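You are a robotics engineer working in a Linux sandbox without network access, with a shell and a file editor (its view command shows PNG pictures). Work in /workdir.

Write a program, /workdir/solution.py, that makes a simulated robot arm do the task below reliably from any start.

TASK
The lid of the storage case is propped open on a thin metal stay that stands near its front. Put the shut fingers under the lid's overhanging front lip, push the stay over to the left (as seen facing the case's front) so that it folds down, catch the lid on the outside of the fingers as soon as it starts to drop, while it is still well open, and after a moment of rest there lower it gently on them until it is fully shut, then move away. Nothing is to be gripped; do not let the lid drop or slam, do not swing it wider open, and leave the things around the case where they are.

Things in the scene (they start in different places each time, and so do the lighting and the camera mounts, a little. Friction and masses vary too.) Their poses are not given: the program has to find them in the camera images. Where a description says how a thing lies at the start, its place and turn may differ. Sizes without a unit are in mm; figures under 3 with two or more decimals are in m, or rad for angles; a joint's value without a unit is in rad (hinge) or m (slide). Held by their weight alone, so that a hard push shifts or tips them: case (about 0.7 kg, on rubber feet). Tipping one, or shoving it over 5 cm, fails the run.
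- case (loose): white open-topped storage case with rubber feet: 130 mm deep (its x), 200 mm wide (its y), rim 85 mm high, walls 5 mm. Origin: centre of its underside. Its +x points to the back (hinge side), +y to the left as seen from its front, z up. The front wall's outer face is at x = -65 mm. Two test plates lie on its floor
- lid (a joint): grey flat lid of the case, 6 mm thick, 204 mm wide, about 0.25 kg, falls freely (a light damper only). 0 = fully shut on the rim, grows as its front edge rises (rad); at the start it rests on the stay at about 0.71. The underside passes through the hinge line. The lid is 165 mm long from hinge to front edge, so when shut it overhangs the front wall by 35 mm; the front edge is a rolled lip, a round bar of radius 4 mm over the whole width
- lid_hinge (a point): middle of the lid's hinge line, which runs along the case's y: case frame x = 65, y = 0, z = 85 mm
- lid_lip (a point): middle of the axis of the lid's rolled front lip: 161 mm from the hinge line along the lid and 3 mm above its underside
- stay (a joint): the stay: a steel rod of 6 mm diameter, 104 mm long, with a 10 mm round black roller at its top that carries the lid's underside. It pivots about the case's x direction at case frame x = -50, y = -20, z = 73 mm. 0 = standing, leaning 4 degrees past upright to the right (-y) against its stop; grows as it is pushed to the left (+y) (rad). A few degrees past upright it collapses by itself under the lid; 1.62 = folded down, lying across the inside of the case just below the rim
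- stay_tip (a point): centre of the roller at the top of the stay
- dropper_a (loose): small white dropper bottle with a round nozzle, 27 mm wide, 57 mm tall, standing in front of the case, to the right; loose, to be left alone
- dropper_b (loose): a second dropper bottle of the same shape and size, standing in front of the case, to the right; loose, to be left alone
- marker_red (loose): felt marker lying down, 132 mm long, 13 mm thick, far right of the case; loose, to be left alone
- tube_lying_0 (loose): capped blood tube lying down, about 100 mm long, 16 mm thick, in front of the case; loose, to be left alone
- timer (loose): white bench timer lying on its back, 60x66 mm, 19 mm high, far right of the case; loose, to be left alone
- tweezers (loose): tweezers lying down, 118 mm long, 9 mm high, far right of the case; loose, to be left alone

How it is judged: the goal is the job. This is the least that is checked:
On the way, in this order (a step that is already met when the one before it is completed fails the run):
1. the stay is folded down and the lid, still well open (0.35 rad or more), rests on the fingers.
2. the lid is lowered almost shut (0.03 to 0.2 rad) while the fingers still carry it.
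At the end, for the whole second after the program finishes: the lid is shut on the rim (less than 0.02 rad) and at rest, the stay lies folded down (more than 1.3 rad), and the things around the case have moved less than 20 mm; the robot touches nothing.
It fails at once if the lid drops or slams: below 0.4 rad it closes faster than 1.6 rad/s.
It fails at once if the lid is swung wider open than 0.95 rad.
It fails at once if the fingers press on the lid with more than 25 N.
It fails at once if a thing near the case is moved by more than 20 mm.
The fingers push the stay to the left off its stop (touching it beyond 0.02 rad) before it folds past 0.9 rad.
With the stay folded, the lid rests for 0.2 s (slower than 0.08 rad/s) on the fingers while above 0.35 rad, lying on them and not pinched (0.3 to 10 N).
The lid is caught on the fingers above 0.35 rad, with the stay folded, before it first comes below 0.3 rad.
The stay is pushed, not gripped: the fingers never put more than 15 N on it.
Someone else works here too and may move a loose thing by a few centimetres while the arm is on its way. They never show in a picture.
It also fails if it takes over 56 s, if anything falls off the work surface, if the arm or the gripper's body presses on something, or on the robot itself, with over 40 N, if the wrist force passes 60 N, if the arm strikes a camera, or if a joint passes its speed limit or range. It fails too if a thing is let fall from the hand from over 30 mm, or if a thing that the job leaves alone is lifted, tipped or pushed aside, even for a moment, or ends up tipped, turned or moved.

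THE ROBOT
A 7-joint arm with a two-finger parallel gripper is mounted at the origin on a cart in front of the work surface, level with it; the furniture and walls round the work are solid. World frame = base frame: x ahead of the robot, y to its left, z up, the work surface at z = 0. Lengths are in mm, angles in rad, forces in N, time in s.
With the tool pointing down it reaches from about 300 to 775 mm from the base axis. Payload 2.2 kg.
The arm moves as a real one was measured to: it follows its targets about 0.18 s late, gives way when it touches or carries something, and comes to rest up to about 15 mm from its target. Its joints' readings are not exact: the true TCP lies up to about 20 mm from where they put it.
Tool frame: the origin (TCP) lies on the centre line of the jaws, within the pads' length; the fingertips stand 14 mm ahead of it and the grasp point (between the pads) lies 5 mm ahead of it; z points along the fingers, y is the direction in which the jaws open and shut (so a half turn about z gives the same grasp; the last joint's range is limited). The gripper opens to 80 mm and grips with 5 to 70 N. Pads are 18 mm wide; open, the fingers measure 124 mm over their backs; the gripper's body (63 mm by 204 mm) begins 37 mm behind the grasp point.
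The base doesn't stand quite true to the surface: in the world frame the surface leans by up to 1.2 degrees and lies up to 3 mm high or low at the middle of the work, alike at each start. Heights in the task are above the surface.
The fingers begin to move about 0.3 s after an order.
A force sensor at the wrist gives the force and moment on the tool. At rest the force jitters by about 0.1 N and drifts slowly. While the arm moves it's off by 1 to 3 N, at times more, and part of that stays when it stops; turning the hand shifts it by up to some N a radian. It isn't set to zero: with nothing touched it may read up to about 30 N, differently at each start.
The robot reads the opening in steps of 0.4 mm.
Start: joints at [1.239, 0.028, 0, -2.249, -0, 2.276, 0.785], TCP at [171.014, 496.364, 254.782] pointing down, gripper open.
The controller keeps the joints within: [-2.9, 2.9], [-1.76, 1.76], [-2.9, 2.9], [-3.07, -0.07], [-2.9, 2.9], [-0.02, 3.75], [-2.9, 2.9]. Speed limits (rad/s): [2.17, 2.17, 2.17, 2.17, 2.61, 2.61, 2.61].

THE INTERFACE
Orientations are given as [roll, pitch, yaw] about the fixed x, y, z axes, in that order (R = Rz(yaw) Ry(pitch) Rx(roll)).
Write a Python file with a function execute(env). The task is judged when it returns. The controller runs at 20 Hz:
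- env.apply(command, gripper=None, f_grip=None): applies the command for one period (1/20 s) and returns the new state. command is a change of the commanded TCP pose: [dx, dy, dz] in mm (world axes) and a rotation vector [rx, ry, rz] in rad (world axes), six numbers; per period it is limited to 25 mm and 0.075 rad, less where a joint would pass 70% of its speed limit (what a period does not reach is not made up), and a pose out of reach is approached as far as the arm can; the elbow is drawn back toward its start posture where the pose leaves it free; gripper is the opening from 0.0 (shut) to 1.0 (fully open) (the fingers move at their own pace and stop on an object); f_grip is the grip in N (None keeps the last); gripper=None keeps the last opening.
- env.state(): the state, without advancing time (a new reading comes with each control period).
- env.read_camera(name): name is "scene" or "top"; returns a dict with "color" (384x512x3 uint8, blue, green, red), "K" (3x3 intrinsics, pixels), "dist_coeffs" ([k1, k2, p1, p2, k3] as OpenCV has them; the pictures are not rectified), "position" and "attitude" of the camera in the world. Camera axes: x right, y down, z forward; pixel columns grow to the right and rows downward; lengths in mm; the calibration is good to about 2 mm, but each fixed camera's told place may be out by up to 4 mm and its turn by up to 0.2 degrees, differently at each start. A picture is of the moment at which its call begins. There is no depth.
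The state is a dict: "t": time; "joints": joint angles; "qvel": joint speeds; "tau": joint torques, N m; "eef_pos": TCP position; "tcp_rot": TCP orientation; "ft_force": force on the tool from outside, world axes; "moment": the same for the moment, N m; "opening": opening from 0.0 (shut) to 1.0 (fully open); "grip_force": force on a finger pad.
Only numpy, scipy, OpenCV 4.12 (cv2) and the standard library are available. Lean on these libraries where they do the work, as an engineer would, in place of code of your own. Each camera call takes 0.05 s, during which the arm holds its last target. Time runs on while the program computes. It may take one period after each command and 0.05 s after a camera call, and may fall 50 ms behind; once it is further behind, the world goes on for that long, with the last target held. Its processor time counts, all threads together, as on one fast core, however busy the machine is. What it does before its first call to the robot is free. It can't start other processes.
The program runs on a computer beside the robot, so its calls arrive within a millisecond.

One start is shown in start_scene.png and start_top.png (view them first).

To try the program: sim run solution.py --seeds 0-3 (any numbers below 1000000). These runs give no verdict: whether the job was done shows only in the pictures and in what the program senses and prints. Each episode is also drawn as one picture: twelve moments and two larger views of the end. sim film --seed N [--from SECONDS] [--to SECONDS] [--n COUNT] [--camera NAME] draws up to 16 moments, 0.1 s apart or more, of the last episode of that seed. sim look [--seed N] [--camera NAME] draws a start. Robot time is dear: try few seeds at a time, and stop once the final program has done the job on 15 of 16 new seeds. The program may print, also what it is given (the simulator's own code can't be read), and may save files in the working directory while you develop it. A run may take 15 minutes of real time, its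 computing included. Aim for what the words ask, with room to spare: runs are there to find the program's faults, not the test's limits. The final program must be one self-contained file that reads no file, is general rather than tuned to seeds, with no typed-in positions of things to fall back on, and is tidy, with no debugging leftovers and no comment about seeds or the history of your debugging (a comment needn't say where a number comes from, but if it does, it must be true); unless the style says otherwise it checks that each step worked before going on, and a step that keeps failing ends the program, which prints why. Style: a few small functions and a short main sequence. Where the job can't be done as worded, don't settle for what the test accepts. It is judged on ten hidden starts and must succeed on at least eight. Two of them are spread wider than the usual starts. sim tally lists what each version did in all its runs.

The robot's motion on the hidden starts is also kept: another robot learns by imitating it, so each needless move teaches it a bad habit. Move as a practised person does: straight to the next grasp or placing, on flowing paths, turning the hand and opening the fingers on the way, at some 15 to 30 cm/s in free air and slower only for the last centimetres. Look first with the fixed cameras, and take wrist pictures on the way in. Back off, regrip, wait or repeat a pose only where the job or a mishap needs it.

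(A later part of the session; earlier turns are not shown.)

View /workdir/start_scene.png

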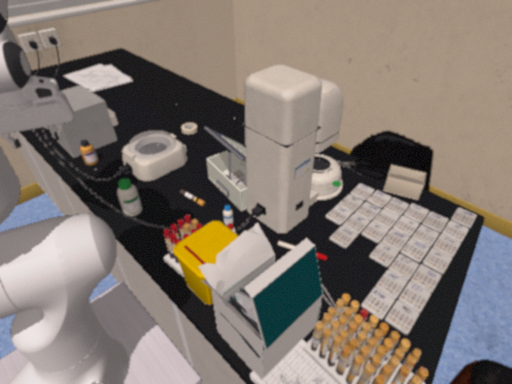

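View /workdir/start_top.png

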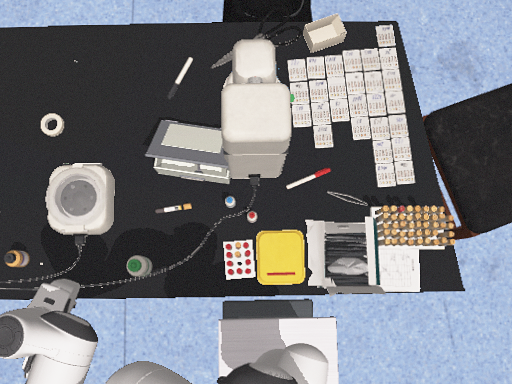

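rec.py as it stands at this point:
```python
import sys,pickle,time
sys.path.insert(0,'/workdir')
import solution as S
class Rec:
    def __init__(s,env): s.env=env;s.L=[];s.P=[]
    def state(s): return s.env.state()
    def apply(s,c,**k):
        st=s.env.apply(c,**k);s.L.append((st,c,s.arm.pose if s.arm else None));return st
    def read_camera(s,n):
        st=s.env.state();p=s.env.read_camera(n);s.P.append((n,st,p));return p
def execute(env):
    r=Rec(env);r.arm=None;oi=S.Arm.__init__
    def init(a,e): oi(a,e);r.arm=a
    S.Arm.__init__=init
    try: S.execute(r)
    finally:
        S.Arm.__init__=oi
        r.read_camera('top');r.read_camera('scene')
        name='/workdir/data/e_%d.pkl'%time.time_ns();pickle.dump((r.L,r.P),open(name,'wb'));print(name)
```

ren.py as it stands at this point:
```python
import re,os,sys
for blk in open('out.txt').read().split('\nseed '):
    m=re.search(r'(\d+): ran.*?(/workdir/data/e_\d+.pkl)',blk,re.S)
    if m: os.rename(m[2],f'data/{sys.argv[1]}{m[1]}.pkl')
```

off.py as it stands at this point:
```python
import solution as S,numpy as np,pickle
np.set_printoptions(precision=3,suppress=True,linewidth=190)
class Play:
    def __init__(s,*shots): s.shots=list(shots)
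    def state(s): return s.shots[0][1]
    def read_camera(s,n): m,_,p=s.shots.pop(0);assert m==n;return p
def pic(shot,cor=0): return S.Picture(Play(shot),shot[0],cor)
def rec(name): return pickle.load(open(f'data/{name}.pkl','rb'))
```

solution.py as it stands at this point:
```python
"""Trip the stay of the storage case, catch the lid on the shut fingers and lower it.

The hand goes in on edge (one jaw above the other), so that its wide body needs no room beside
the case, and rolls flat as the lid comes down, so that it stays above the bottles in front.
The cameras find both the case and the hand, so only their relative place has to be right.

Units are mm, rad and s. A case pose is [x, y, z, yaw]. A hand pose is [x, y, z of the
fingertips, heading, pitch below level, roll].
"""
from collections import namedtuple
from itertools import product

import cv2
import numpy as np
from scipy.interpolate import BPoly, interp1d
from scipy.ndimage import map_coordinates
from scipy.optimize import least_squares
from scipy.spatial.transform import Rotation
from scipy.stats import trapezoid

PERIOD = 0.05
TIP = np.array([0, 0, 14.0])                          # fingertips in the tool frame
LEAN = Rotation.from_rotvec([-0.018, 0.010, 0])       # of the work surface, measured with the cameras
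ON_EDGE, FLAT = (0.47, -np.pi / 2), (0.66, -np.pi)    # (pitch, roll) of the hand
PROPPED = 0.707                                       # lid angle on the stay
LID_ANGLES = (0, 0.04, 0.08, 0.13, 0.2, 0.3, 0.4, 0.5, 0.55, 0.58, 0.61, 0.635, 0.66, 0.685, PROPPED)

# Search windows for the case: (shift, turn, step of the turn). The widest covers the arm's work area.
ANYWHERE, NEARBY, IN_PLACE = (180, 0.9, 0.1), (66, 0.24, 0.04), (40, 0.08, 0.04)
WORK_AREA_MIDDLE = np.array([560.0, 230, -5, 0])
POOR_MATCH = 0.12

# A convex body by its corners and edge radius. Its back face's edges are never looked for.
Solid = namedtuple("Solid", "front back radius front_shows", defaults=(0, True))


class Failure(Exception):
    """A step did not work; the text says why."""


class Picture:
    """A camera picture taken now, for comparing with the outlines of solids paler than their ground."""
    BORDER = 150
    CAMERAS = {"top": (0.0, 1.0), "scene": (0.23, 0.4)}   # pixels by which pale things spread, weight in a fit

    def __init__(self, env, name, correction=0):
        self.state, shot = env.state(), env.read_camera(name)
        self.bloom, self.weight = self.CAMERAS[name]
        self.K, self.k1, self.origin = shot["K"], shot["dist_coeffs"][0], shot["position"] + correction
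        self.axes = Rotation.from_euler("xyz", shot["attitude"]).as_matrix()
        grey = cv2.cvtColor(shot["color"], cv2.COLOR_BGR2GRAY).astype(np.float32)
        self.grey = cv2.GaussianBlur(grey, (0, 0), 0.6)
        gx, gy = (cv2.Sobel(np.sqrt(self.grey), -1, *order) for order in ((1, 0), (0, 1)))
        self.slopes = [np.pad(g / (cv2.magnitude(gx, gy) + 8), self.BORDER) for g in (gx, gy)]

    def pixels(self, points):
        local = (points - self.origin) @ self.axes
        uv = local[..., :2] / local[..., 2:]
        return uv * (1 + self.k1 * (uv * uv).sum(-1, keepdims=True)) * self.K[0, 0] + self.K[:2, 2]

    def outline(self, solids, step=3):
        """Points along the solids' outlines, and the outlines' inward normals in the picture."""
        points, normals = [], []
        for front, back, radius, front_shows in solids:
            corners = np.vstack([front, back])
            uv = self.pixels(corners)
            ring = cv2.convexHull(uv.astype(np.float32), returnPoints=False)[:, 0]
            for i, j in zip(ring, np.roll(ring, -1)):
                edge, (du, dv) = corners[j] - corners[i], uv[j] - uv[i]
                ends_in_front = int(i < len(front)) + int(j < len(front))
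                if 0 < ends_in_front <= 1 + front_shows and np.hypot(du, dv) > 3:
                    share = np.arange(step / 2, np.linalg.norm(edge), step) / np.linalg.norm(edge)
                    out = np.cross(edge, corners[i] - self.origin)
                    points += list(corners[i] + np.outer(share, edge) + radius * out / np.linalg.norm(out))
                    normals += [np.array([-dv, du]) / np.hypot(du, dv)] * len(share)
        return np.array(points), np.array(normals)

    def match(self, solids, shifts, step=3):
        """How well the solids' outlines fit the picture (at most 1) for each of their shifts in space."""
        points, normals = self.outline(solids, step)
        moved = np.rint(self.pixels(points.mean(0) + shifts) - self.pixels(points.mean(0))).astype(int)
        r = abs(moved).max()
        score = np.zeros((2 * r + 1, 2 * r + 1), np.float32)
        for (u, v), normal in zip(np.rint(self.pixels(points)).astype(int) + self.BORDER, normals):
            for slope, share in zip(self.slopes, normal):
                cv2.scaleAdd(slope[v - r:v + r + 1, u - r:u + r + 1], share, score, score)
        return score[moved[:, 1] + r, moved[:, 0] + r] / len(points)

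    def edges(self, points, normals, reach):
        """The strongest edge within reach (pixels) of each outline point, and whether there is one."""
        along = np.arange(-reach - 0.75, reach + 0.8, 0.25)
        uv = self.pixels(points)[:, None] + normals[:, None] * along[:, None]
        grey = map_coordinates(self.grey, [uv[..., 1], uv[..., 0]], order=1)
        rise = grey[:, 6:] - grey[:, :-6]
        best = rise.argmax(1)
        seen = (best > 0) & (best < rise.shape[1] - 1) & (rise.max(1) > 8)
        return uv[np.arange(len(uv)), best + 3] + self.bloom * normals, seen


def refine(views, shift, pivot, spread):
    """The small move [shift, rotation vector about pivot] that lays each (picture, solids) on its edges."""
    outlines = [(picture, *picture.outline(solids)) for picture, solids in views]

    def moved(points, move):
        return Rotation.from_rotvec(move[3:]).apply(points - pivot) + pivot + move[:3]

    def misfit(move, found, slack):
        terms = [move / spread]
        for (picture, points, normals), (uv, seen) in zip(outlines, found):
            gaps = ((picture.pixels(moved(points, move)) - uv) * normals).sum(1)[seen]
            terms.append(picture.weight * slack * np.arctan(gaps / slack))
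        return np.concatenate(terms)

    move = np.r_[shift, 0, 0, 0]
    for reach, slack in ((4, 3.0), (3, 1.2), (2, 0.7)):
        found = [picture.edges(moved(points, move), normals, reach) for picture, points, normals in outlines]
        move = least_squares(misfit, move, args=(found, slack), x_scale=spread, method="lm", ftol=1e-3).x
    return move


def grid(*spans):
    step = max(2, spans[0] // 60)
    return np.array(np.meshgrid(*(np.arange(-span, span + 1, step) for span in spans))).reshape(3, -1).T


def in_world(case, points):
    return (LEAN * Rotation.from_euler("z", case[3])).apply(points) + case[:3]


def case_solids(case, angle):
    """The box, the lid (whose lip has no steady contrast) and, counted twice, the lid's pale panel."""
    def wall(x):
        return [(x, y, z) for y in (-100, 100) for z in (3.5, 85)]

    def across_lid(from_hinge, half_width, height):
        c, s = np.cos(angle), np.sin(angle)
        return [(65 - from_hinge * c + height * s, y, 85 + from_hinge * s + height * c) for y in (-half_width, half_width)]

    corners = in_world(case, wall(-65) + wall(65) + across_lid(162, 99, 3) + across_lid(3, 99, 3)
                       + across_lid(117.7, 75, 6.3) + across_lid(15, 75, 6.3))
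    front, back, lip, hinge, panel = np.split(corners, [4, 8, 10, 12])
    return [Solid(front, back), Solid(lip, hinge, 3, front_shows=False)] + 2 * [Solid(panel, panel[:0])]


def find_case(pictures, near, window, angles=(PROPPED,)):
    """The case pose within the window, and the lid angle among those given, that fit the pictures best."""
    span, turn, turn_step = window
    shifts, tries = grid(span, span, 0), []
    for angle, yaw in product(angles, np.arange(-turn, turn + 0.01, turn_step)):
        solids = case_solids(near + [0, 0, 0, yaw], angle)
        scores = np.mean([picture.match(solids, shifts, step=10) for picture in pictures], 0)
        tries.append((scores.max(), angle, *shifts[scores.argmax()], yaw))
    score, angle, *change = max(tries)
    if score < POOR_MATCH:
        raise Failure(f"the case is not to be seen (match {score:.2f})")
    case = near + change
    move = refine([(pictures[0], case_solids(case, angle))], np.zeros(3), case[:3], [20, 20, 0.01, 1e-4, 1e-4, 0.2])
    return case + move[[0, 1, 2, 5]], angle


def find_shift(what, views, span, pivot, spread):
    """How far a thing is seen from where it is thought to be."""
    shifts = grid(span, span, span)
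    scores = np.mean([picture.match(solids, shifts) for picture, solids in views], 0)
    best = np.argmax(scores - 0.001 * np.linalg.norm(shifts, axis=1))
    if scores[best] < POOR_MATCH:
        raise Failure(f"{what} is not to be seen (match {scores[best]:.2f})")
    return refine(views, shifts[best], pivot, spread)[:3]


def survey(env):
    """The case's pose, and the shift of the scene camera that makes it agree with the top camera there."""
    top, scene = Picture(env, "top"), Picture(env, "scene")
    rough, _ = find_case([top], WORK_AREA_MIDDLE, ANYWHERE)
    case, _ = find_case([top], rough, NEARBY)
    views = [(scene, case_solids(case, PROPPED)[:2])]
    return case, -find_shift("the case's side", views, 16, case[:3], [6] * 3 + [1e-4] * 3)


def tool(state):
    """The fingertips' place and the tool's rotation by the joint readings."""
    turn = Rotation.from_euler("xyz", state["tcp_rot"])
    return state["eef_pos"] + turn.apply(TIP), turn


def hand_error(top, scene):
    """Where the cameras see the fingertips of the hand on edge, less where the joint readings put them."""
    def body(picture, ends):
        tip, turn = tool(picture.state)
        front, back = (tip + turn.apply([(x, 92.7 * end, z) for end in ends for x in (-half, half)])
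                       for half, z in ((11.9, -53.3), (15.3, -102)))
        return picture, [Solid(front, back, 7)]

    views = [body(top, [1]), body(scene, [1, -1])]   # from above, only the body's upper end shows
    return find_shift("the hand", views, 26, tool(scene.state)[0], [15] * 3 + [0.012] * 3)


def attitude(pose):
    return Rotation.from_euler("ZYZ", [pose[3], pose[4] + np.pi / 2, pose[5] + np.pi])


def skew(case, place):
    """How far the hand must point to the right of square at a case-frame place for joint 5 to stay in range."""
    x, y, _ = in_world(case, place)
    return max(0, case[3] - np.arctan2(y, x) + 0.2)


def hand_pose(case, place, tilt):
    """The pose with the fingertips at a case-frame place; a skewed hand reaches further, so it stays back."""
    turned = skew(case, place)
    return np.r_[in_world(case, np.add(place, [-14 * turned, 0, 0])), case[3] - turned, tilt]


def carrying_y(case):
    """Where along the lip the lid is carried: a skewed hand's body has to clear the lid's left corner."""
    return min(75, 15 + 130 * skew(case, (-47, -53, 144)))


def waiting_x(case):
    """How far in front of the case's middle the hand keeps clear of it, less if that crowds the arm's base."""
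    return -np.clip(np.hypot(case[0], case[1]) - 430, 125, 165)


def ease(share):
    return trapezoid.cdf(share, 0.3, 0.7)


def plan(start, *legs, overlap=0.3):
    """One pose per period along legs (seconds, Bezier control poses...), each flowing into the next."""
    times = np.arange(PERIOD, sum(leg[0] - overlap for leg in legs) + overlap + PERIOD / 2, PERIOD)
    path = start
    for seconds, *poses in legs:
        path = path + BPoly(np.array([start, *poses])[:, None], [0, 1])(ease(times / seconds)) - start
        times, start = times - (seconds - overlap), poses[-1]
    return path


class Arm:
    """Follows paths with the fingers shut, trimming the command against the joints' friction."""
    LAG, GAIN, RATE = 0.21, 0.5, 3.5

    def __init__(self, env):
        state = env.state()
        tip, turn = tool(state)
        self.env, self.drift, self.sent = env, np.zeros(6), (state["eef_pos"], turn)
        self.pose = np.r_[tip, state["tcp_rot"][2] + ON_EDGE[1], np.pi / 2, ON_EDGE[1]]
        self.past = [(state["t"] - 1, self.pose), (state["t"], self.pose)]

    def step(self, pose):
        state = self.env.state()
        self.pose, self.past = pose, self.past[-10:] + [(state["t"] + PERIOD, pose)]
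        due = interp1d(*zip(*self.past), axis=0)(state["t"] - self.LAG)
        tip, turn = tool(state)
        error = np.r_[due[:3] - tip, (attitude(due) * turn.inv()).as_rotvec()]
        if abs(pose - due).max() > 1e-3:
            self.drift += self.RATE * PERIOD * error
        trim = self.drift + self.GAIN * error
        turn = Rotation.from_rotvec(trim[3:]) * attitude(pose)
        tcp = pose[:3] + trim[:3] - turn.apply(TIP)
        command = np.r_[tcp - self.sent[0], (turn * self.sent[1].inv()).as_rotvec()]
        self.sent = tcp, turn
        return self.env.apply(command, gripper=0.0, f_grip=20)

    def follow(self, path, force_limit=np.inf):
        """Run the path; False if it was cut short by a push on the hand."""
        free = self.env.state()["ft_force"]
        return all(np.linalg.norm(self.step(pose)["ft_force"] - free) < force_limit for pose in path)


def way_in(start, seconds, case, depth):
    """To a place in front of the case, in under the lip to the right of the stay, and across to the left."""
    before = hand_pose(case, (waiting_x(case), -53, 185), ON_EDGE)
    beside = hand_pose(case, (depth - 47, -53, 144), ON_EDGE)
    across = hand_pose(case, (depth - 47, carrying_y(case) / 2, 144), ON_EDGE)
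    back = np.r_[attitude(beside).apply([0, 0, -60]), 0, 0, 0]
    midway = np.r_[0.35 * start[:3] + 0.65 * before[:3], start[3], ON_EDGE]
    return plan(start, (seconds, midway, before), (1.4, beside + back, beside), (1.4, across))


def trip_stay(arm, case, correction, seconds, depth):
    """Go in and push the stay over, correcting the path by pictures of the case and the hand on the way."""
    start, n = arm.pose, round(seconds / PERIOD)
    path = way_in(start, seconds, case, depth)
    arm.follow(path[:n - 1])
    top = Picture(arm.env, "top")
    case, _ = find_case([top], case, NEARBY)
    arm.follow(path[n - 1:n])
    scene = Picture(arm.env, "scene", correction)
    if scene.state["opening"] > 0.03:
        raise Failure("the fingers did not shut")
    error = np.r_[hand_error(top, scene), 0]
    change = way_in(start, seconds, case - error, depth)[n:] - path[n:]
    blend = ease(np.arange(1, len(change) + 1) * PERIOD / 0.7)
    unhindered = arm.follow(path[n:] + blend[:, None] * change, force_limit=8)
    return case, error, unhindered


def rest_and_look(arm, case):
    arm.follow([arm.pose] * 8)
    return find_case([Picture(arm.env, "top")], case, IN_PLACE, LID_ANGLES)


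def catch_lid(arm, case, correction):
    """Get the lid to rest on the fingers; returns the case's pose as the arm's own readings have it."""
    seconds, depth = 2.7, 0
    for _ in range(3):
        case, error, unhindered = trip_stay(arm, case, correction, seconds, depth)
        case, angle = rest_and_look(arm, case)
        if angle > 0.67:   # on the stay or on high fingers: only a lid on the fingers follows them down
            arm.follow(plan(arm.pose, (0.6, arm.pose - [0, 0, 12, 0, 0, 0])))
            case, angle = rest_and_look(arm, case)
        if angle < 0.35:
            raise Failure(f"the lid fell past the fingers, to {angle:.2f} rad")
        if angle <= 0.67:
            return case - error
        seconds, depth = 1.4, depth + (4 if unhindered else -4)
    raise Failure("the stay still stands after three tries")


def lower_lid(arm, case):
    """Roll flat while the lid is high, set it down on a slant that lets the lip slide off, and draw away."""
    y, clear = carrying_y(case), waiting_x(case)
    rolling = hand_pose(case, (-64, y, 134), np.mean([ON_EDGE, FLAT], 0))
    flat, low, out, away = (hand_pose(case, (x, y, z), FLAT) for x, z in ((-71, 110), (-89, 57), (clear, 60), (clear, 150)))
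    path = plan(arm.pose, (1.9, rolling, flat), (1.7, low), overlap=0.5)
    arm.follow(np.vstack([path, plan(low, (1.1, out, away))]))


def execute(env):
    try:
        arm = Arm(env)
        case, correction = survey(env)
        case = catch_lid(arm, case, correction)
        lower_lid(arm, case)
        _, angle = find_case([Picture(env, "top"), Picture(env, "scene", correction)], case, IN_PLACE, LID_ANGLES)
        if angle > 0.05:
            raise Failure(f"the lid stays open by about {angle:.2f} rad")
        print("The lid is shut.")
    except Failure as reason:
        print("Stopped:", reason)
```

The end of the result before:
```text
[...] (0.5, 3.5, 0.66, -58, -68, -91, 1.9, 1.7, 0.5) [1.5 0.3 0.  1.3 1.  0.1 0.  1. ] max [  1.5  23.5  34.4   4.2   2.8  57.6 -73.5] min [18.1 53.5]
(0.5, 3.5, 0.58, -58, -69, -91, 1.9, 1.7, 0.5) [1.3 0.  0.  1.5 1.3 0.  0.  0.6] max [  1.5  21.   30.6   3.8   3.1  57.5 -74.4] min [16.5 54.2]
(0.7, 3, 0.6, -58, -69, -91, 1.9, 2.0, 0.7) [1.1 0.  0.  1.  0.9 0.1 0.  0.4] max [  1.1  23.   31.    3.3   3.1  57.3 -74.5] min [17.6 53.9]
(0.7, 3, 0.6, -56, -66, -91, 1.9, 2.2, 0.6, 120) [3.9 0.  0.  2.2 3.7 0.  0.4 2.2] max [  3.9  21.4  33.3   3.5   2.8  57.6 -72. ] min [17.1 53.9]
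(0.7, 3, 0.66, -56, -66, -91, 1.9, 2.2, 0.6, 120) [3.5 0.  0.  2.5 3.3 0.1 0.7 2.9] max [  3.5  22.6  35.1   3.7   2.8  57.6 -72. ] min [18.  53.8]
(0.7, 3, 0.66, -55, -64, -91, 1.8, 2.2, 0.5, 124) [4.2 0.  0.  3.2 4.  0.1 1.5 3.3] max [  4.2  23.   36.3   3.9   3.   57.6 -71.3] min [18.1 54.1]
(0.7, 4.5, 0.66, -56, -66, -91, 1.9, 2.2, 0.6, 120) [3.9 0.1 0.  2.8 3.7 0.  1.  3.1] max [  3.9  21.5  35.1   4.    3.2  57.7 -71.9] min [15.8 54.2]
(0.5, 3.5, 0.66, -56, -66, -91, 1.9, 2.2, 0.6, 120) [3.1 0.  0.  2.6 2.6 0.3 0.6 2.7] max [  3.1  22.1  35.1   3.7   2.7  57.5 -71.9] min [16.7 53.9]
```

```bash
cd /workdir; python3 - <<'E'
s=open('solution.py').read()
def rep(a,b):
    global s
    assert a in s,a
    s=s.replace(a,b)
rep("(0.66, -np.pi)","(0.63, -np.pi)")
rep("0.21, 0.5, 3.5","0.21, 0.6, 3.2")
rep("(-64, y, 134)","(-59, y, 134)")
rep("((-71, 110), (-89, 57), (clear, 60), (clear, 150))","((-69, 110), (-90, 59), (clear, 75), (clear, 150))")
rep("(1.7, low), overlap=0.5","(1.9, low), overlap=0.6")
rep("(1.1, out, away)","(1.2, out, away)")
open('solution.py','w').write(s)
E
cat > trace.py <<'E'
import sys;sys.path.insert(0,'/workdir')
import rec,solution as S
def execute(env):
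    ol,os_=S.lower_lid,S.Arm.step;on=[0]
    def lower(arm,case): on[0]=1;ol(arm,case);on[0]=0
    def step(a,p):
        st=os_(a,p)
        if on[0]:
            on[0]+=1
            if on[0]%4==0: a.env.read_camera('scene')
        return st
    S.lower_lid,S.Arm.step=lower,step
    try: rec.execute(env)
    finally: S.lower_lid,S.Arm.step=ol,os_
E
sim run trace.py --seeds 11-12 > out.txt; python3 ren.py t; grep -v pkl out.txt
cat > tr2.py <<'E'
from off import *
import cv2
np.set_printoptions(precision=1);rows=[]
for k in('t11','t12'):
    L,P=rec(k);c,cor=S.survey(Play(*P[:2]));e=S.hand_error(pic(P[2]),pic(P[3],cor));R=S.LEAN*S.Rotation.from_euler('z',c[3]);ims=[]
    for sh in P[5:-4]:
        p=pic(sh,cor);A=np.arange(-.03,.7,.005);sc=[p.match(S.case_solids(c,a)[1:],np.zeros((1,3)),2)[0] for a in A];tip=R.inv().apply(S.tool(sh[1])[0]+e-c[:3])
        print(k,'%.2f'%sh[1]['t'],tip,'angle %.3f (%.2f)'%(A[np.argmax(sc)],max(sc)))
        o=np.round(p.pixels(S.in_world(c,[-70,0,100]))-50).astype(int);ims.append(cv2.resize(sh[2]['color'][o[1]:o[1]+100,o[0]:o[0]+100],(330,330),interpolation=cv2.INTER_CUBIC))
    ims=[ims[i] for i in(0,3,6,8,10,12,13,14,15,16,18,20)];rows+=[np.hstack(ims[:6]),np.hstack(ims[6:])]
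cv2.imwrite('t.png',np.vstack(rows))
E
python3 tr2.py
```

View /workdir/t.png

```text
seed 11: ran (12.97 s, 0.42 s of it while the program computed)
  peaks (forces smoothed over 0.04 s; joint_speed as a share of its limit): {'wrist_N': 1.94, 'joint_speed': 0.54}
  printed:
    The lid is shut.
seed 12: ran (12.96 s, 0.41 s of it while the program computed)
  peaks (forces smoothed over 0.04 s; joint_speed as a share of its limit): {'wrist_N': 1.94, 'joint_speed': 0.47}
  printed:
    The lid is shut.
seed 11 drawn, picture: /workdir/pics/film_49_11.png
seed 12 drawn, picture: /workdir/pics/film_49_12.png
2 run
t11 5.90 [-47.4   7.  142.9] angle 0.610 (0.23)
t11 6.15 [-47.4   6.8 142.8] angle 0.610 (0.24)
t11 6.40 [-47.9   6.9 142.2] angle 0.610 (0.26)
t11 6.65 [-52.1   8.6 138.7] angle 0.585 (0.27)
t11 6.90 [-56.4  12.9 135.3] angle 0.570 (0.28)
t11 7.15 [-59.4  12.6 130.1] angle 0.530 (0.28)
t11 7.40 [-62.4  14.2 124.6] angle 0.470 (0.26)
t11 7.65 [-65.6  15.  118.3] angle 0.405 (0.25)
t11 7.90 [-68.6  14.5 111.2] angle 0.350 (0.24)
t11 8.15 [-71.7  14.  103.3] angle 0.295 (0.24)
t11 8.40 [-75.7  17.5  95.5] angle 0.235 (0.26)
t11 8.65 [-76.9  17.6  86.9] angle 0.185 (0.28)
t11 8.90 [-77.9  17.4  79.8] angle 0.140 (0.29)
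t11 9.15 [-82.   16.3  73. ] angle 0.075 (0.32)
t11 9.40 [-86.5  15.7  65.9] angle 0.020 (0.35)
t11 9.65 [-88.   15.7  62.8] angle 0.020 (0.37)
t11 9.90 [-89.9  15.3  59.7] angle 0.010 (0.38)
t11 10.15 [-96.4  16.3  56.3] angle 0.015 (0.38)
t11 10.40 [-115.8   17.3   61.2] angle 0.015 (0.39)
t11 10.65 [-139.    16.    86.4] angle 0.010 (0.40)
t11 10.90 [-158.    16.1  110.1] angle 0.010 (0.40)
t11 11.15 [-163.6   17.4  136.7] angle 0.010 (0.40)
t12 5.88 [-47.7   7.1 141.8] angle 0.615 (0.39)
t12 6.13 [-47.8   7.1 141.9] angle 0.620 (0.39)
t12 6.38 [-49.3   8.7 142.2] angle 0.610 (0.40)
t12 6.63 [-53.1  10.3 139.5] angle 0.590 (0.41)
t12 6.88 [-55.9  10.9 135.6] angle 0.560 (0.41)
t12 7.13 [-59.5  13.  130.4] angle 0.530 (0.43)
t12 7.38 [-62.6  13.7 124.5] angle 0.470 (0.43)
t12 7.63 [-65.6  14.1 118.6] angle 0.420 (0.45)
t12 7.88 [-68.8  14.5 111.3] angle 0.350 (0.46)
t12 8.13 [-71.7  14.4 103.3] angle 0.290 (0.46)
t12 8.38 [-74.9  15.   95.6] angle 0.235 (0.46)
t12 8.63 [-78.5  15.3  88.1] angle 0.180 (0.47)
t12 8.88 [-81.7  15.   80.6] angle 0.120 (0.47)
t12 9.13 [-85.   14.7  72.3] angle 0.055 (0.48)
t12 9.38 [-87.4  14.8  65.9] angle 0.005 (0.50)
t12 9.63 [-88.8  15.6  63.6] angle 0.005 (0.49)
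t12 9.88 [-90.4  14.9  59.8] angle 0.005 (0.50)
t12 10.13 [-94.6  19.   60. ] angle 0.005 (0.49)
t12 10.38 [-113.7   24.2   61.5] angle 0.005 (0.49)
t12 10.63 [-142.3   22.    83.3] angle 0.005 (0.49)
t12 10.88 [-155.8   17.   112.1] angle 0.005 (0.50)
t12 11.13 [-162.7   15.7  135.6] angle 0.005 (0.50)
```

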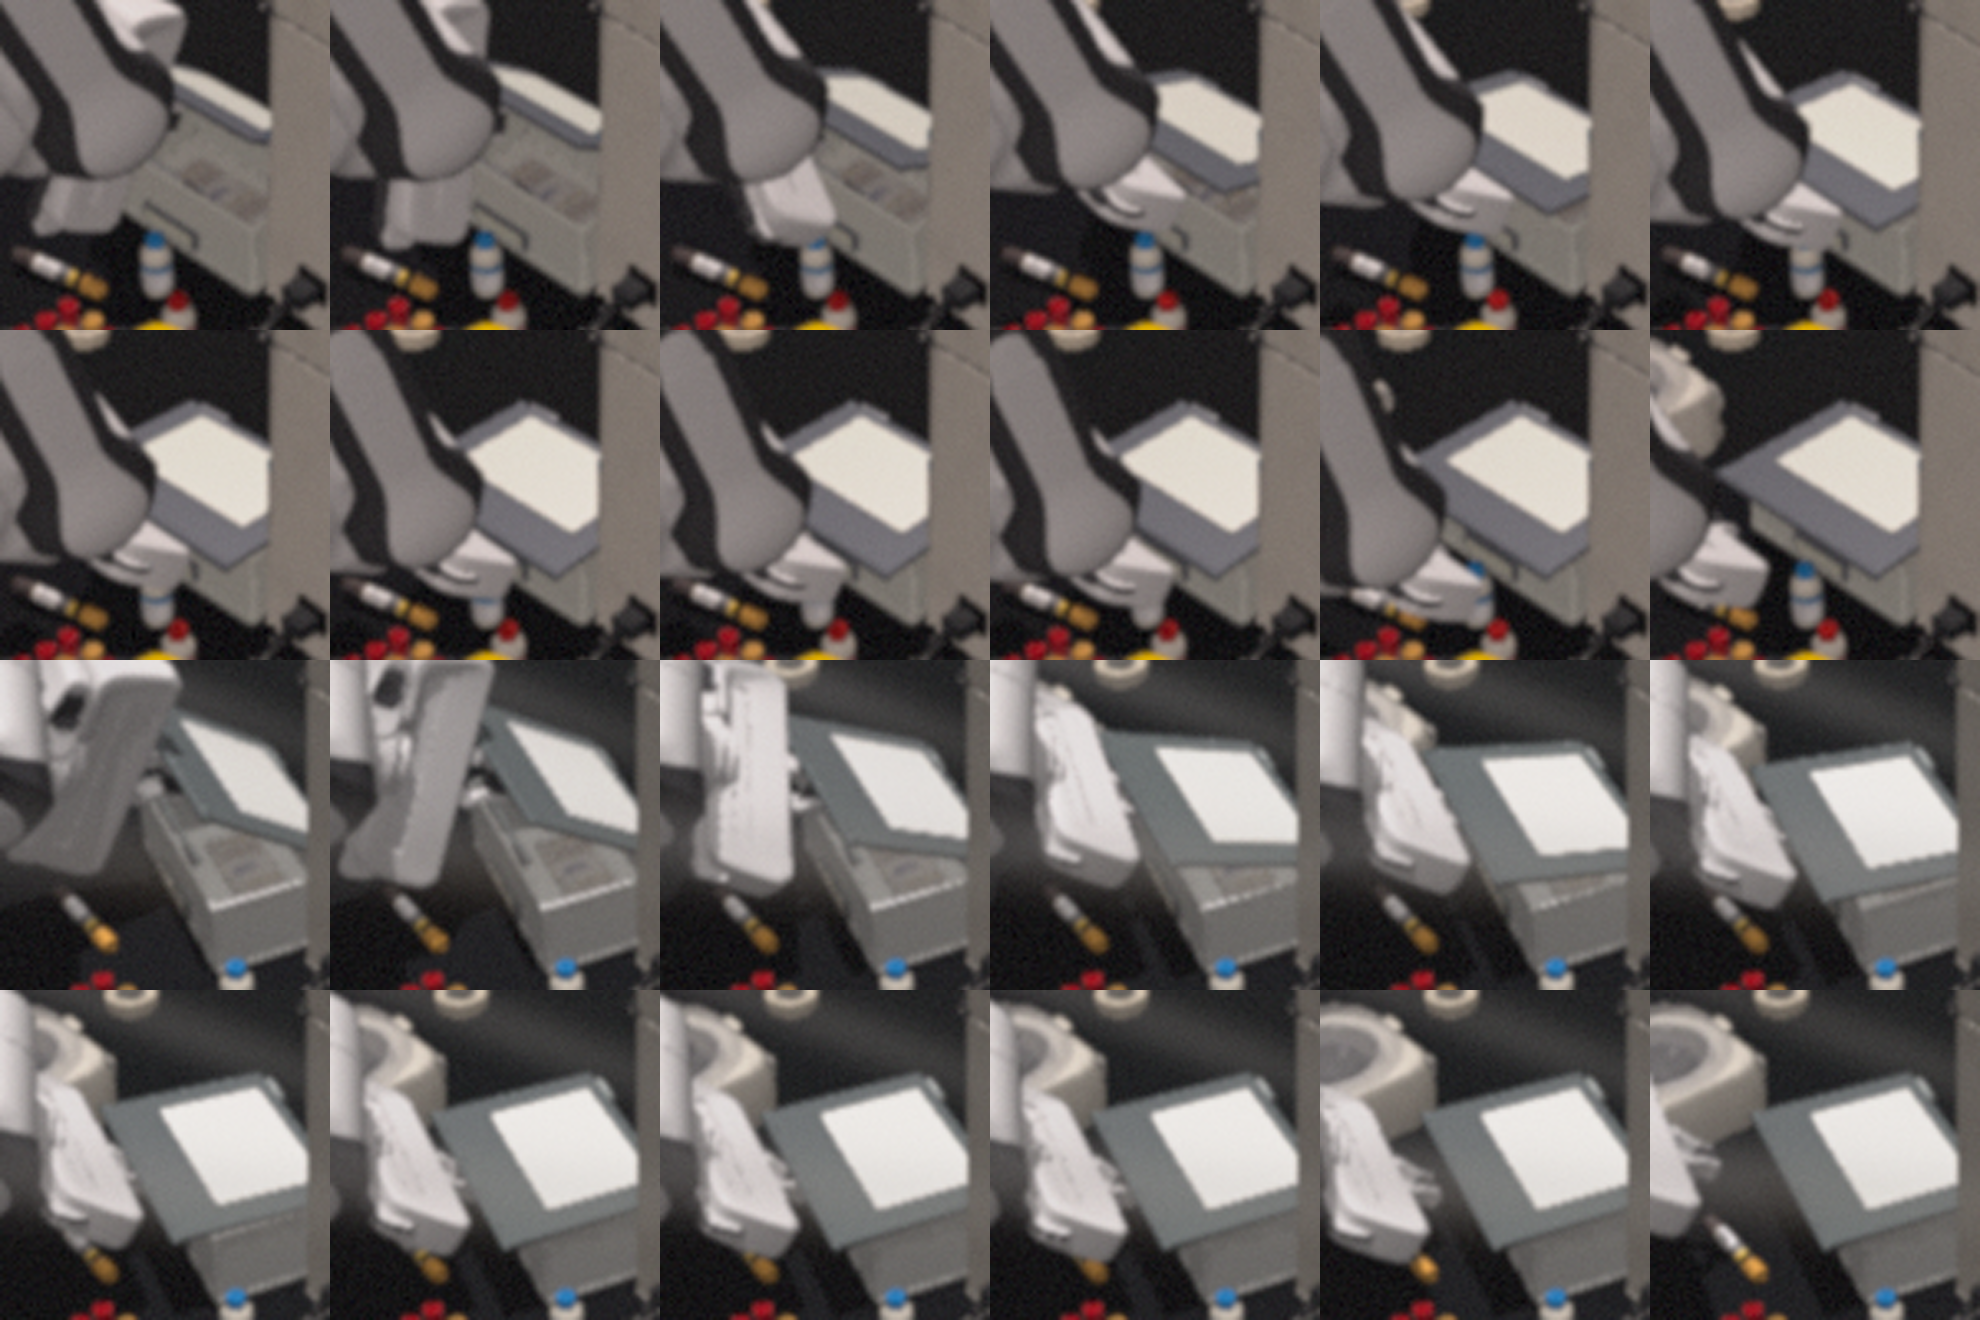

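```bash
cd /workdir && cat -n solution.py && cat rec.py && cat ev.py && sim tally
```

```text
     1	"""Trip the stay of the storage case, catch the lid on the shut fingers and lower it.
     2	
     3	The hand goes in on edge (one jaw above the other), so that its wide body needs no room beside
     4	the case, and rolls flat as the lid comes down, so that it stays above the bottles in front.
     5	The cameras find both the case and the hand, so only their relative place has to be right.
     6	
     7	Units are mm, rad and s. A case pose is [x, y, z, yaw]. A hand pose is [x, y, z of the
     8	fingertips, heading, pitch below level, roll].
     9	"""
    10	from collections import namedtuple
    11	from itertools import product
    12	
    13	import cv2
    14	import numpy as np
    15	from scipy.interpolate import BPoly, interp1d
    16	from scipy.ndimage import map_coordinates
    17	from scipy.optimize import least_squares
    18	from scipy.spatial.transform import Rotation
    19	from scipy.stats import trapezoid
    20	
    21	PERIOD = 0.05
    22	TIP = np.array([0, 0, 14.0])                          # fingertips in the tool frame
    23	LEAN = Rotation.from_rotvec([-0.018, 0.010, 0])       # of the work surface, measured with the cameras
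    24	ON_EDGE, FLAT = (0.47, -np.pi / 2), (0.63, -np.pi)    # (pitch, roll) of the hand
    25	PROPPED = 0.707                                       # lid angle on the stay
    26	LID_ANGLES = (0, 0.04, 0.08, 0.13, 0.2, 0.3, 0.4, 0.5, 0.55, 0.58, 0.61, 0.635, 0.66, 0.685, PROPPED)
    27	
    28	# Search windows for the case: (shift, turn, step of the turn). The widest covers the arm's work area.
    29	ANYWHERE, NEARBY, IN_PLACE = (180, 0.9, 0.1), (66, 0.24, 0.04), (40, 0.08, 0.04)
    30	WORK_AREA_MIDDLE = np.array([560.0, 230, -5, 0])
    31	POOR_MATCH = 0.12
    32	
    33	# A convex body by its corners and edge radius. Its back face's edges are never looked for.
    34	Solid = namedtuple("Solid", "front back radius front_shows", defaults=(0, True))
    35	
    36	
    37	class Failure(Exception):
    38	    """A step did not work; the text says why."""
    39	
    40	
    41	class Picture:
    42	    """A camera picture taken now, for comparing with the outlines of solids paler than their ground."""
    43	    BORDER = 150
    44	    CAMERAS = {"top": (0.0, 1.0), "scene": (0.23, 0.4)}   # pixels by which pale things spread, weight in a fit
    45	
    46	    def __init__(self, env, name, correction=0):
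    47	        self.state, shot = env.state(), env.read_camera(name)
    48	        self.bloom, self.weight = self.CAMERAS[name]
    49	        self.K, self.k1, self.origin = shot["K"], shot["dist_coeffs"][0], shot["position"] + correction
    50	        self.axes = Rotation.from_euler("xyz", shot["attitude"]).as_matrix()
    51	        grey = cv2.cvtColor(shot["color"], cv2.COLOR_BGR2GRAY).astype(np.float32)
    52	        self.grey = cv2.GaussianBlur(grey, (0, 0), 0.6)
    53	        gx, gy = (cv2.Sobel(np.sqrt(self.grey), -1, *order) for order in ((1, 0), (0, 1)))
    54	        self.slopes = [np.pad(g / (cv2.magnitude(gx, gy) + 8), self.BORDER) for g in (gx, gy)]
    55	
    56	    def pixels(self, points):
    57	        local = (points - self.origin) @ self.axes
    58	        uv = local[..., :2] / local[..., 2:]
    59	        return uv * (1 + self.k1 * (uv * uv).sum(-1, keepdims=True)) * self.K[0, 0] + self.K[:2, 2]
    60	
    61	    def outline(self, solids, step=3):
    62	        """Points along the solids' outlines, and the outlines' inward normals in the picture."""
    63	        points, normals = [], []
    64	        for front, back, radius, front_shows in solids:
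    65	            corners = np.vstack([front, back])
    66	            uv = self.pixels(corners)
    67	            ring = cv2.convexHull(uv.astype(np.float32), returnPoints=False)[:, 0]
    68	            for i, j in zip(ring, np.roll(ring, -1)):
    69	                edge, (du, dv) = corners[j] - corners[i], uv[j] - uv[i]
    70	                ends_in_front = int(i < len(front)) + int(j < len(front))
    71	                if 0 < ends_in_front <= 1 + front_shows and np.hypot(du, dv) > 3:
    72	                    share = np.arange(step / 2, np.linalg.norm(edge), step) / np.linalg.norm(edge)
    73	                    out = np.cross(edge, corners[i] - self.origin)
    74	                    points += list(corners[i] + np.outer(share, edge) + radius * out / np.linalg.norm(out))
    75	                    normals += [np.array([-dv, du]) / np.hypot(du, dv)] * len(share)
    76	        return np.array(points), np.array(normals)
    77	
    78	    def match(self, solids, shifts, step=3):
    79	        """How well the solids' outlines fit the picture (at most 1) for each of their shifts in space."""
    80	        points, normals = self.outline(solids, step)
    81	        moved = np.rint(self.pixels(points.mean(0) + shifts) - self.pixels(points.mean(0))).astype(int)
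    82	        r = abs(moved).max()
    83	        score = np.zeros((2 * r + 1, 2 * r + 1), np.float32)
    84	        for (u, v), normal in zip(np.rint(self.pixels(points)).astype(int) + self.BORDER, normals):
    85	            for slope, share in zip(self.slopes, normal):
    86	                cv2.scaleAdd(slope[v - r:v + r + 1, u - r:u + r + 1], share, score, score)
    87	        return score[moved[:, 1] + r, moved[:, 0] + r] / len(points)
    88	
    89	    def edges(self, points, normals, reach):
    90	        """The strongest edge within reach (pixels) of each outline point, and whether there is one."""
    91	        along = np.arange(-reach - 0.75, reach + 0.8, 0.25)
    92	        uv = self.pixels(points)[:, None] + normals[:, None] * along[:, None]
    93	        grey = map_coordinates(self.grey, [uv[..., 1], uv[..., 0]], order=1)
    94	        rise = grey[:, 6:] - grey[:, :-6]
    95	        best = rise.argmax(1)
    96	        seen = (best > 0) & (best < rise.shape[1] - 1) & (rise.max(1) > 8)
    97	        return uv[np.arange(len(uv)), best + 3] + self.bloom * normals, seen
    98	
    99	
   100	def refine(views, shift, pivot, spread):
   101	    """The small move [shift, rotation vector about pivot] that lays each (picture, solids) on its edges."""
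   102	    outlines = [(picture, *picture.outline(solids)) for picture, solids in views]
   103	
   104	    def moved(points, move):
   105	        return Rotation.from_rotvec(move[3:]).apply(points - pivot) + pivot + move[:3]
   106	
   107	    def misfit(move, found, slack):
   108	        terms = [move / spread]
   109	        for (picture, points, normals), (uv, seen) in zip(outlines, found):
   110	            gaps = ((picture.pixels(moved(points, move)) - uv) * normals).sum(1)[seen]
   111	            terms.append(picture.weight * slack * np.arctan(gaps / slack))
   112	        return np.concatenate(terms)
   113	
   114	    move = np.r_[shift, 0, 0, 0]
   115	    for reach, slack in ((4, 3.0), (3, 1.2), (2, 0.7)):
   116	        found = [picture.edges(moved(points, move), normals, reach) for picture, points, normals in outlines]
   117	        move = least_squares(misfit, move, args=(found, slack), x_scale=spread, method="lm", ftol=1e-3).x
   118	    return move
   119	
   120	
   121	def grid(*spans):
   122	    step = max(2, spans[0] // 60)
   123	    return np.array(np.meshgrid(*(np.arange(-span, span + 1, step) for span in spans))).reshape(3, -1).T
   124	
   125	
   126	def in_world(case, points):
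   127	    return (LEAN * Rotation.from_euler("z", case[3])).apply(points) + case[:3]
   128	
   129	
   130	def case_solids(case, angle):
   131	    """The box, the lid (whose lip has no steady contrast) and, counted twice, the lid's pale panel."""
   132	    def wall(x):
   133	        return [(x, y, z) for y in (-100, 100) for z in (3.5, 85)]
   134	
   135	    def across_lid(from_hinge, half_width, height):
   136	        c, s = np.cos(angle), np.sin(angle)
   137	        return [(65 - from_hinge * c + height * s, y, 85 + from_hinge * s + height * c) for y in (-half_width, half_width)]
   138	
   139	    corners = in_world(case, wall(-65) + wall(65) + across_lid(162, 99, 3) + across_lid(3, 99, 3)
   140	                       + across_lid(117.7, 75, 6.3) + across_lid(15, 75, 6.3))
   141	    front, back, lip, hinge, panel = np.split(corners, [4, 8, 10, 12])
   142	    return [Solid(front, back), Solid(lip, hinge, 3, front_shows=False)] + 2 * [Solid(panel, panel[:0])]
   143	
   144	
   145	def find_case(pictures, near, window, angles=(PROPPED,)):
   146	    """The case pose within the window, and the lid angle among those given, that fit the pictures best."""
   147	    span, turn, turn_step = window
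   148	    shifts, tries = grid(span, span, 0), []
   149	    for angle, yaw in product(angles, np.arange(-turn, turn + 0.01, turn_step)):
   150	        solids = case_solids(near + [0, 0, 0, yaw], angle)
   151	        scores = np.mean([picture.match(solids, shifts, step=10) for picture in pictures], 0)
   152	        tries.append((scores.max(), angle, *shifts[scores.argmax()], yaw))
   153	    score, angle, *change = max(tries)
   154	    if score < POOR_MATCH:
   155	        raise Failure(f"the case is not to be seen (match {score:.2f})")
   156	    case = near + change
   157	    move = refine([(pictures[0], case_solids(case, angle))], np.zeros(3), case[:3], [20, 20, 0.01, 1e-4, 1e-4, 0.2])
   158	    return case + move[[0, 1, 2, 5]], angle
   159	
   160	
   161	def find_shift(what, views, span, pivot, spread):
   162	    """How far a thing is seen from where it is thought to be."""
   163	    shifts = grid(span, span, span)
   164	    scores = np.mean([picture.match(solids, shifts) for picture, solids in views], 0)
   165	    best = np.argmax(scores - 0.001 * np.linalg.norm(shifts, axis=1))
   166	    if scores[best] < POOR_MATCH:
   167	        raise Failure(f"{what} is not to be seen (match {scores[best]:.2f})")
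   168	    return refine(views, shifts[best], pivot, spread)[:3]
   169	
   170	
   171	def survey(env):
   172	    """The case's pose, and the shift of the scene camera that makes it agree with the top camera there."""
   173	    top, scene = Picture(env, "top"), Picture(env, "scene")
   174	    rough, _ = find_case([top], WORK_AREA_MIDDLE, ANYWHERE)
   175	    case, _ = find_case([top], rough, NEARBY)
   176	    views = [(scene, case_solids(case, PROPPED)[:2])]
   177	    return case, -find_shift("the case's side", views, 16, case[:3], [6] * 3 + [1e-4] * 3)
   178	
   179	
   180	def tool(state):
   181	    """The fingertips' place and the tool's rotation by the joint readings."""
   182	    turn = Rotation.from_euler("xyz", state["tcp_rot"])
   183	    return state["eef_pos"] + turn.apply(TIP), turn
   184	
   185	
   186	def hand_error(top, scene):
   187	    """Where the cameras see the fingertips of the hand on edge, less where the joint readings put them."""
   188	    def body(picture, ends):
   189	        tip, turn = tool(picture.state)
   190	        front, back = (tip + turn.apply([(x, 92.7 * end, z) for end in ends for x in (-half, half)])
   191	                       for half, z in ((11.9, -53.3), (15.3, -102)))
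   192	        return picture, [Solid(front, back, 7)]
   193	
   194	    views = [body(top, [1]), body(scene, [1, -1])]   # from above, only the body's upper end shows
   195	    return find_shift("the hand", views, 26, tool(scene.state)[0], [15] * 3 + [0.012] * 3)
   196	
   197	
   198	def attitude(pose):
   199	    return Rotation.from_euler("ZYZ", [pose[3], pose[4] + np.pi / 2, pose[5] + np.pi])
   200	
   201	
   202	def skew(case, place):
   203	    """How far the hand must point to the right of square at a case-frame place for joint 5 to stay in range."""
   204	    x, y, _ = in_world(case, place)
   205	    return max(0, case[3] - np.arctan2(y, x) + 0.2)
   206	
   207	
   208	def hand_pose(case, place, tilt):
   209	    """The pose with the fingertips at a case-frame place; a skewed hand reaches further, so it stays back."""
   210	    turned = skew(case, place)
   211	    return np.r_[in_world(case, np.add(place, [-14 * turned, 0, 0])), case[3] - turned, tilt]
   212	
   213	
   214	def carrying_y(case):
   215	    """Where along the lip the lid is carried: a skewed hand's body has to clear the lid's left corner."""
   216	    return min(75, 15 + 130 * skew(case, (-47, -53, 144)))
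   217	
   218	
   219	def waiting_x(case):
   220	    """How far in front of the case's middle the hand keeps clear of it, less if that crowds the arm's base."""
   221	    return -np.clip(np.hypot(case[0], case[1]) - 430, 125, 165)
   222	
   223	
   224	def ease(share):
   225	    return trapezoid.cdf(share, 0.3, 0.7)
   226	
   227	
   228	def plan(start, *legs, overlap=0.3):
   229	    """One pose per period along legs (seconds, Bezier control poses...), each flowing into the next."""
   230	    times = np.arange(PERIOD, sum(leg[0] - overlap for leg in legs) + overlap + PERIOD / 2, PERIOD)
   231	    path = start
   232	    for seconds, *poses in legs:
   233	        path = path + BPoly(np.array([start, *poses])[:, None], [0, 1])(ease(times / seconds)) - start
   234	        times, start = times - (seconds - overlap), poses[-1]
   235	    return path
   236	
   237	
   238	class Arm:
   239	    """Follows paths with the fingers shut, trimming the command against the joints' friction."""
   240	    LAG, GAIN, RATE = 0.21, 0.6, 3.2
   241	
   242	    def __init__(self, env):
   243	        state = env.state()
   244	        tip, turn = tool(state)
   245	        self.env, self.drift, self.sent = env, np.zeros(6), (state["eef_pos"], turn)
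   246	        self.pose = np.r_[tip, state["tcp_rot"][2] + ON_EDGE[1], np.pi / 2, ON_EDGE[1]]
   247	        self.past = [(state["t"] - 1, self.pose), (state["t"], self.pose)]
   248	
   249	    def step(self, pose):
   250	        state = self.env.state()
   251	        self.pose, self.past = pose, self.past[-10:] + [(state["t"] + PERIOD, pose)]
   252	        due = interp1d(*zip(*self.past), axis=0)(state["t"] - self.LAG)
   253	        tip, turn = tool(state)
   254	        error = np.r_[due[:3] - tip, (attitude(due) * turn.inv()).as_rotvec()]
   255	        if abs(pose - due).max() > 1e-3:
   256	            self.drift += self.RATE * PERIOD * error
   257	        trim = self.drift + self.GAIN * error
   258	        turn = Rotation.from_rotvec(trim[3:]) * attitude(pose)
   259	        tcp = pose[:3] + trim[:3] - turn.apply(TIP)
   260	        command = np.r_[tcp - self.sent[0], (turn * self.sent[1].inv()).as_rotvec()]
   261	        self.sent = tcp, turn
   262	        return self.env.apply(command, gripper=0.0, f_grip=20)
   263	
   264	    def follow(self, path, force_limit=np.inf):
   265	        """Run the path; False if it was cut short by a push on the hand."""
   266	        free = self.env.state()["ft_force"]
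   267	        return all(np.linalg.norm(self.step(pose)["ft_force"] - free) < force_limit for pose in path)
   268	
   269	
   270	def way_in(start, seconds, case, depth):
   271	    """To a place in front of the case, in under the lip to the right of the stay, and across to the left."""
   272	    before = hand_pose(case, (waiting_x(case), -53, 185), ON_EDGE)
   273	    beside = hand_pose(case, (depth - 47, -53, 144), ON_EDGE)
   274	    across = hand_pose(case, (depth - 47, carrying_y(case) / 2, 144), ON_EDGE)
   275	    back = np.r_[attitude(beside).apply([0, 0, -60]), 0, 0, 0]
   276	    midway = np.r_[0.35 * start[:3] + 0.65 * before[:3], start[3], ON_EDGE]
   277	    return plan(start, (seconds, midway, before), (1.4, beside + back, beside), (1.4, across))
   278	
   279	
   280	def trip_stay(arm, case, correction, seconds, depth):
   281	    """Go in and push the stay over, correcting the path by pictures of the case and the hand on the way."""
   282	    start, n = arm.pose, round(seconds / PERIOD)
   283	    path = way_in(start, seconds, case, depth)
   284	    arm.follow(path[:n - 1])
   285	    top = Picture(arm.env, "top")
   286	    case, _ = find_case([top], case, NEARBY)
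   287	    arm.follow(path[n - 1:n])
   288	    scene = Picture(arm.env, "scene", correction)
   289	    if scene.state["opening"] > 0.03:
   290	        raise Failure("the fingers did not shut")
   291	    error = np.r_[hand_error(top, scene), 0]
   292	    change = way_in(start, seconds, case - error, depth)[n:] - path[n:]
   293	    blend = ease(np.arange(1, len(change) + 1) * PERIOD / 0.7)
   294	    unhindered = arm.follow(path[n:] + blend[:, None] * change, force_limit=8)
   295	    return case, error, unhindered
   296	
   297	
   298	def rest_and_look(arm, case):
   299	    arm.follow([arm.pose] * 8)
   300	    return find_case([Picture(arm.env, "top")], case, IN_PLACE, LID_ANGLES)
   301	
   302	
   303	def catch_lid(arm, case, correction):
   304	    """Get the lid to rest on the fingers; returns the case's pose as the arm's own readings have it."""
   305	    seconds, depth = 2.7, 0
   306	    for _ in range(3):
   307	        case, error, unhindered = trip_stay(arm, case, correction, seconds, depth)
   308	        case, angle = rest_and_look(arm, case)
   309	        if angle > 0.67:   # on the stay or on high fingers: only a lid on the fingers follows them down
   310	            arm.follow(plan(arm.pose, (0.6, arm.pose - [0, 0, 12, 0, 0, 0])))
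   311	            case, angle = rest_and_look(arm, case)
   312	        if angle < 0.35:
   313	            raise Failure(f"the lid fell past the fingers, to {angle:.2f} rad")
   314	        if angle <= 0.67:
   315	            return case - error
   316	        seconds, depth = 1.4, depth + (4 if unhindered else -4)
   317	    raise Failure("the stay still stands after three tries")
   318	
   319	
   320	def lower_lid(arm, case):
   321	    """Roll flat while the lid is high, set it down on a slant that lets the lip slide off, and draw away."""
   322	    y, clear = carrying_y(case), waiting_x(case)
   323	    rolling = hand_pose(case, (-59, y, 134), np.mean([ON_EDGE, FLAT], 0))
   324	    flat, low, out, away = (hand_pose(case, (x, y, z), FLAT) for x, z in ((-69, 110), (-90, 59), (clear, 75), (clear, 150)))
   325	    path = plan(arm.pose, (1.9, rolling, flat), (1.9, low), overlap=0.6)
   326	    arm.follow(np.vstack([path, plan(low, (1.2, out, away))]))
   327	
   328	
   329	def execute(env):
   330	    try:
   331	        arm = Arm(env)
   332	        case, correction = survey(env)
   333	        case = catch_lid(arm, case, correction)
   334	        lower_lid(arm, case)
   335	        _, angle = find_case([Picture(env, "top"), Picture(env, "scene", correction)], case, IN_PLACE, LID_ANGLES)
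   336	        if angle > 0.05:
   337	            raise Failure(f"the lid stays open by about {angle:.2f} rad")
   338	        print("The lid is shut.")
   339	    except Failure as reason:
   340	        print("Stopped:", reason)
import sys,pickle,time
sys.path.insert(0,'/workdir')
import solution as S
class Rec:
    def __init__(s,env): s.env=env;s.L=[];s.P=[]
    def state(s): return s.env.state()
    def apply(s,c,**k):
        st=s.env.apply(c,**k);s.L.append((st,c,s.arm.pose if s.arm else None));return st
    def read_camera(s,n):
        st=s.env.state();p=s.env.read_camera(n);s.P.append((n,st,p));return p
def execute(env):
    r=Rec(env);r.arm=None;oi=S.Arm.__init__
    def init(a,e): oi(a,e);r.arm=a
    S.Arm.__init__=init
    try: S.execute(r)
    finally:
        S.Arm.__init__=oi
        r.read_camera('top');r.read_camera('scene')
        name='/workdir/data/e_%d.pkl'%time.time_ns();pickle.dump((r.L,r.P),open(name,'wb'));print(name)
from off import *
import sys,cv2
from scipy.interpolate import interp1d
last={};orf=S.refine
def rf(views,shift,pivot,spread):
    m=orf(views,shift,pivot,spread);last.update(views=views,pivot=pivot,move=m);return m
S.refine=rf
def overlay(shot,n,k,h):
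    p,solids=last['views'][n];P,N=p.outline(solids);m=last['move'];P=S.Rotation.from_rotvec(m[3:]).apply(P-last['pivot'])+last['pivot']+m[:3];u=p.pixels(P)
    o=np.round(u.mean(0)-h).astype(int).clip(0);im=cv2.resize(shot[2]['color'][o[1]:o[1]+2*h,o[0]:o[0]+2*h],(300,300),interpolation=cv2.INTER_CUBIC);k=150/h
    for a in u[::2]: cv2.circle(im,tuple(np.round((a-o+.5)*k-.5).astype(int)),1,(0,0,255),-1)
    return im
def crop(shot,c,h):
    o=np.round(pic(shot).pixels(c)-h).astype(int).clip(0);return cv2.resize(shot[2]['color'][o[1]:o[1]+2*h,o[0]:o[0]+2*h],(300,300),interpolation=cv2.INTER_CUBIC)
rows=[]
for k in sys.argv[2:]:
    L,P=rec(sys.argv[1]+k);c,cor=S.survey(Play(*P[:2]));top=pic(P[2]);c2,_=S.find_case([top],c,S.NEARBY);e=S.hand_error(top,pic(P[3],cor))
    ims=[overlay(P[2],0,0,25),overlay(P[3],1,0,50)];R=S.LEAN*S.Rotation.from_euler('z',c2[3]);loc=lambda a,b:np.r_[R.inv().apply(a[:3]-b[:3])[:2].round(1),round(a[3]-b[3],3)]
    c3,a=S.find_case([pic(P[-5])],c2,S.IN_PLACE,S.LID_ANGLES);c4,b=S.find_case([pic(P[-4]),pic(P[-3],cor)],c3,S.IN_PLACE,S.LID_ANGLES);c4,_=S.find_case([pic(P[-4])],c3,S.IN_PLACE,(0,))
    t=np.array([l[0]['t'] for l in L]);G=interp1d(t,[l[2] for l in L],axis=0,fill_value='extrapolate');tip=np.array([S.tool(l[0])[0] for l in L]);E=R.inv().apply(tip-G(t-.21)[:,:3]);tc=P[-5][1]['t']
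    w1=(t>tc-1.6)&(t<tc);w2=(t>tc+1.6)&(t<tc+3.4);Q=np.array([l[0]['joints'] for l in L])
    print(k,c[[0,1,3]].round(2),'n',len(P),'moved',loc(c2,c),'hand',e.round(1),'catch',a,loc(c3,c2),'end',b,loc(c4,c2),'err push',E[w1][:,[0,2]].min(0).round(1),E[w1][:,[0,2]].max(0).round(1),'low x',E[w2,0].min().round(1),E[w2,0].max().round(1),'q4 %.2f q5 %.2f'%(Q[:,3].min(),Q[:,4].min()))
    mid=S.in_world(c,[-90,-20,60]);ims+=[crop(P[-5],c2[:3]+[0,0,100],55),crop(P[0],mid,90),crop(P[-2],mid,90),crop(P[-1],mid,70)];cv2.putText(ims[0],k,(5,25),0,.9,(0,255,255),2);rows.append(np.hstack(ims))
cv2.imwrite('t.png',np.vstack(rows))
version 1, probe.py: 8 runs, on seeds 0-7; peak wrist force 0 N, highest fall 0 mm, largest shift of a thing to be left alone 0 mm
version 2, probe.py: 24 runs, on seeds 8-31; peak wrist force 0 N, highest fall 0 mm, largest shift of a thing to be left alone 0 mm
version 3, ex1.py: 1 runs, on seeds 17; peak wrist force 1 N, highest fall 0 mm, largest shift of a thing to be left alone 0 mm
version 4, ex2.py: 4 runs, on seeds 0-3; peak wrist force 1 N, highest fall 0 mm, largest shift of a thing to be left alone 0 mm
version 5, rec.py: 10 runs, on seeds 0-7; peak wrist force 4 N, highest fall 0 mm, largest shift of a thing to be left alone 0 mm
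version 6, trace.py: 2 runs, on seeds 11-12; peak wrist force 2 N, highest fall 0 mm, largest shift of a thing to be left alone 0 mm
The program as it stands hasn't run.
```

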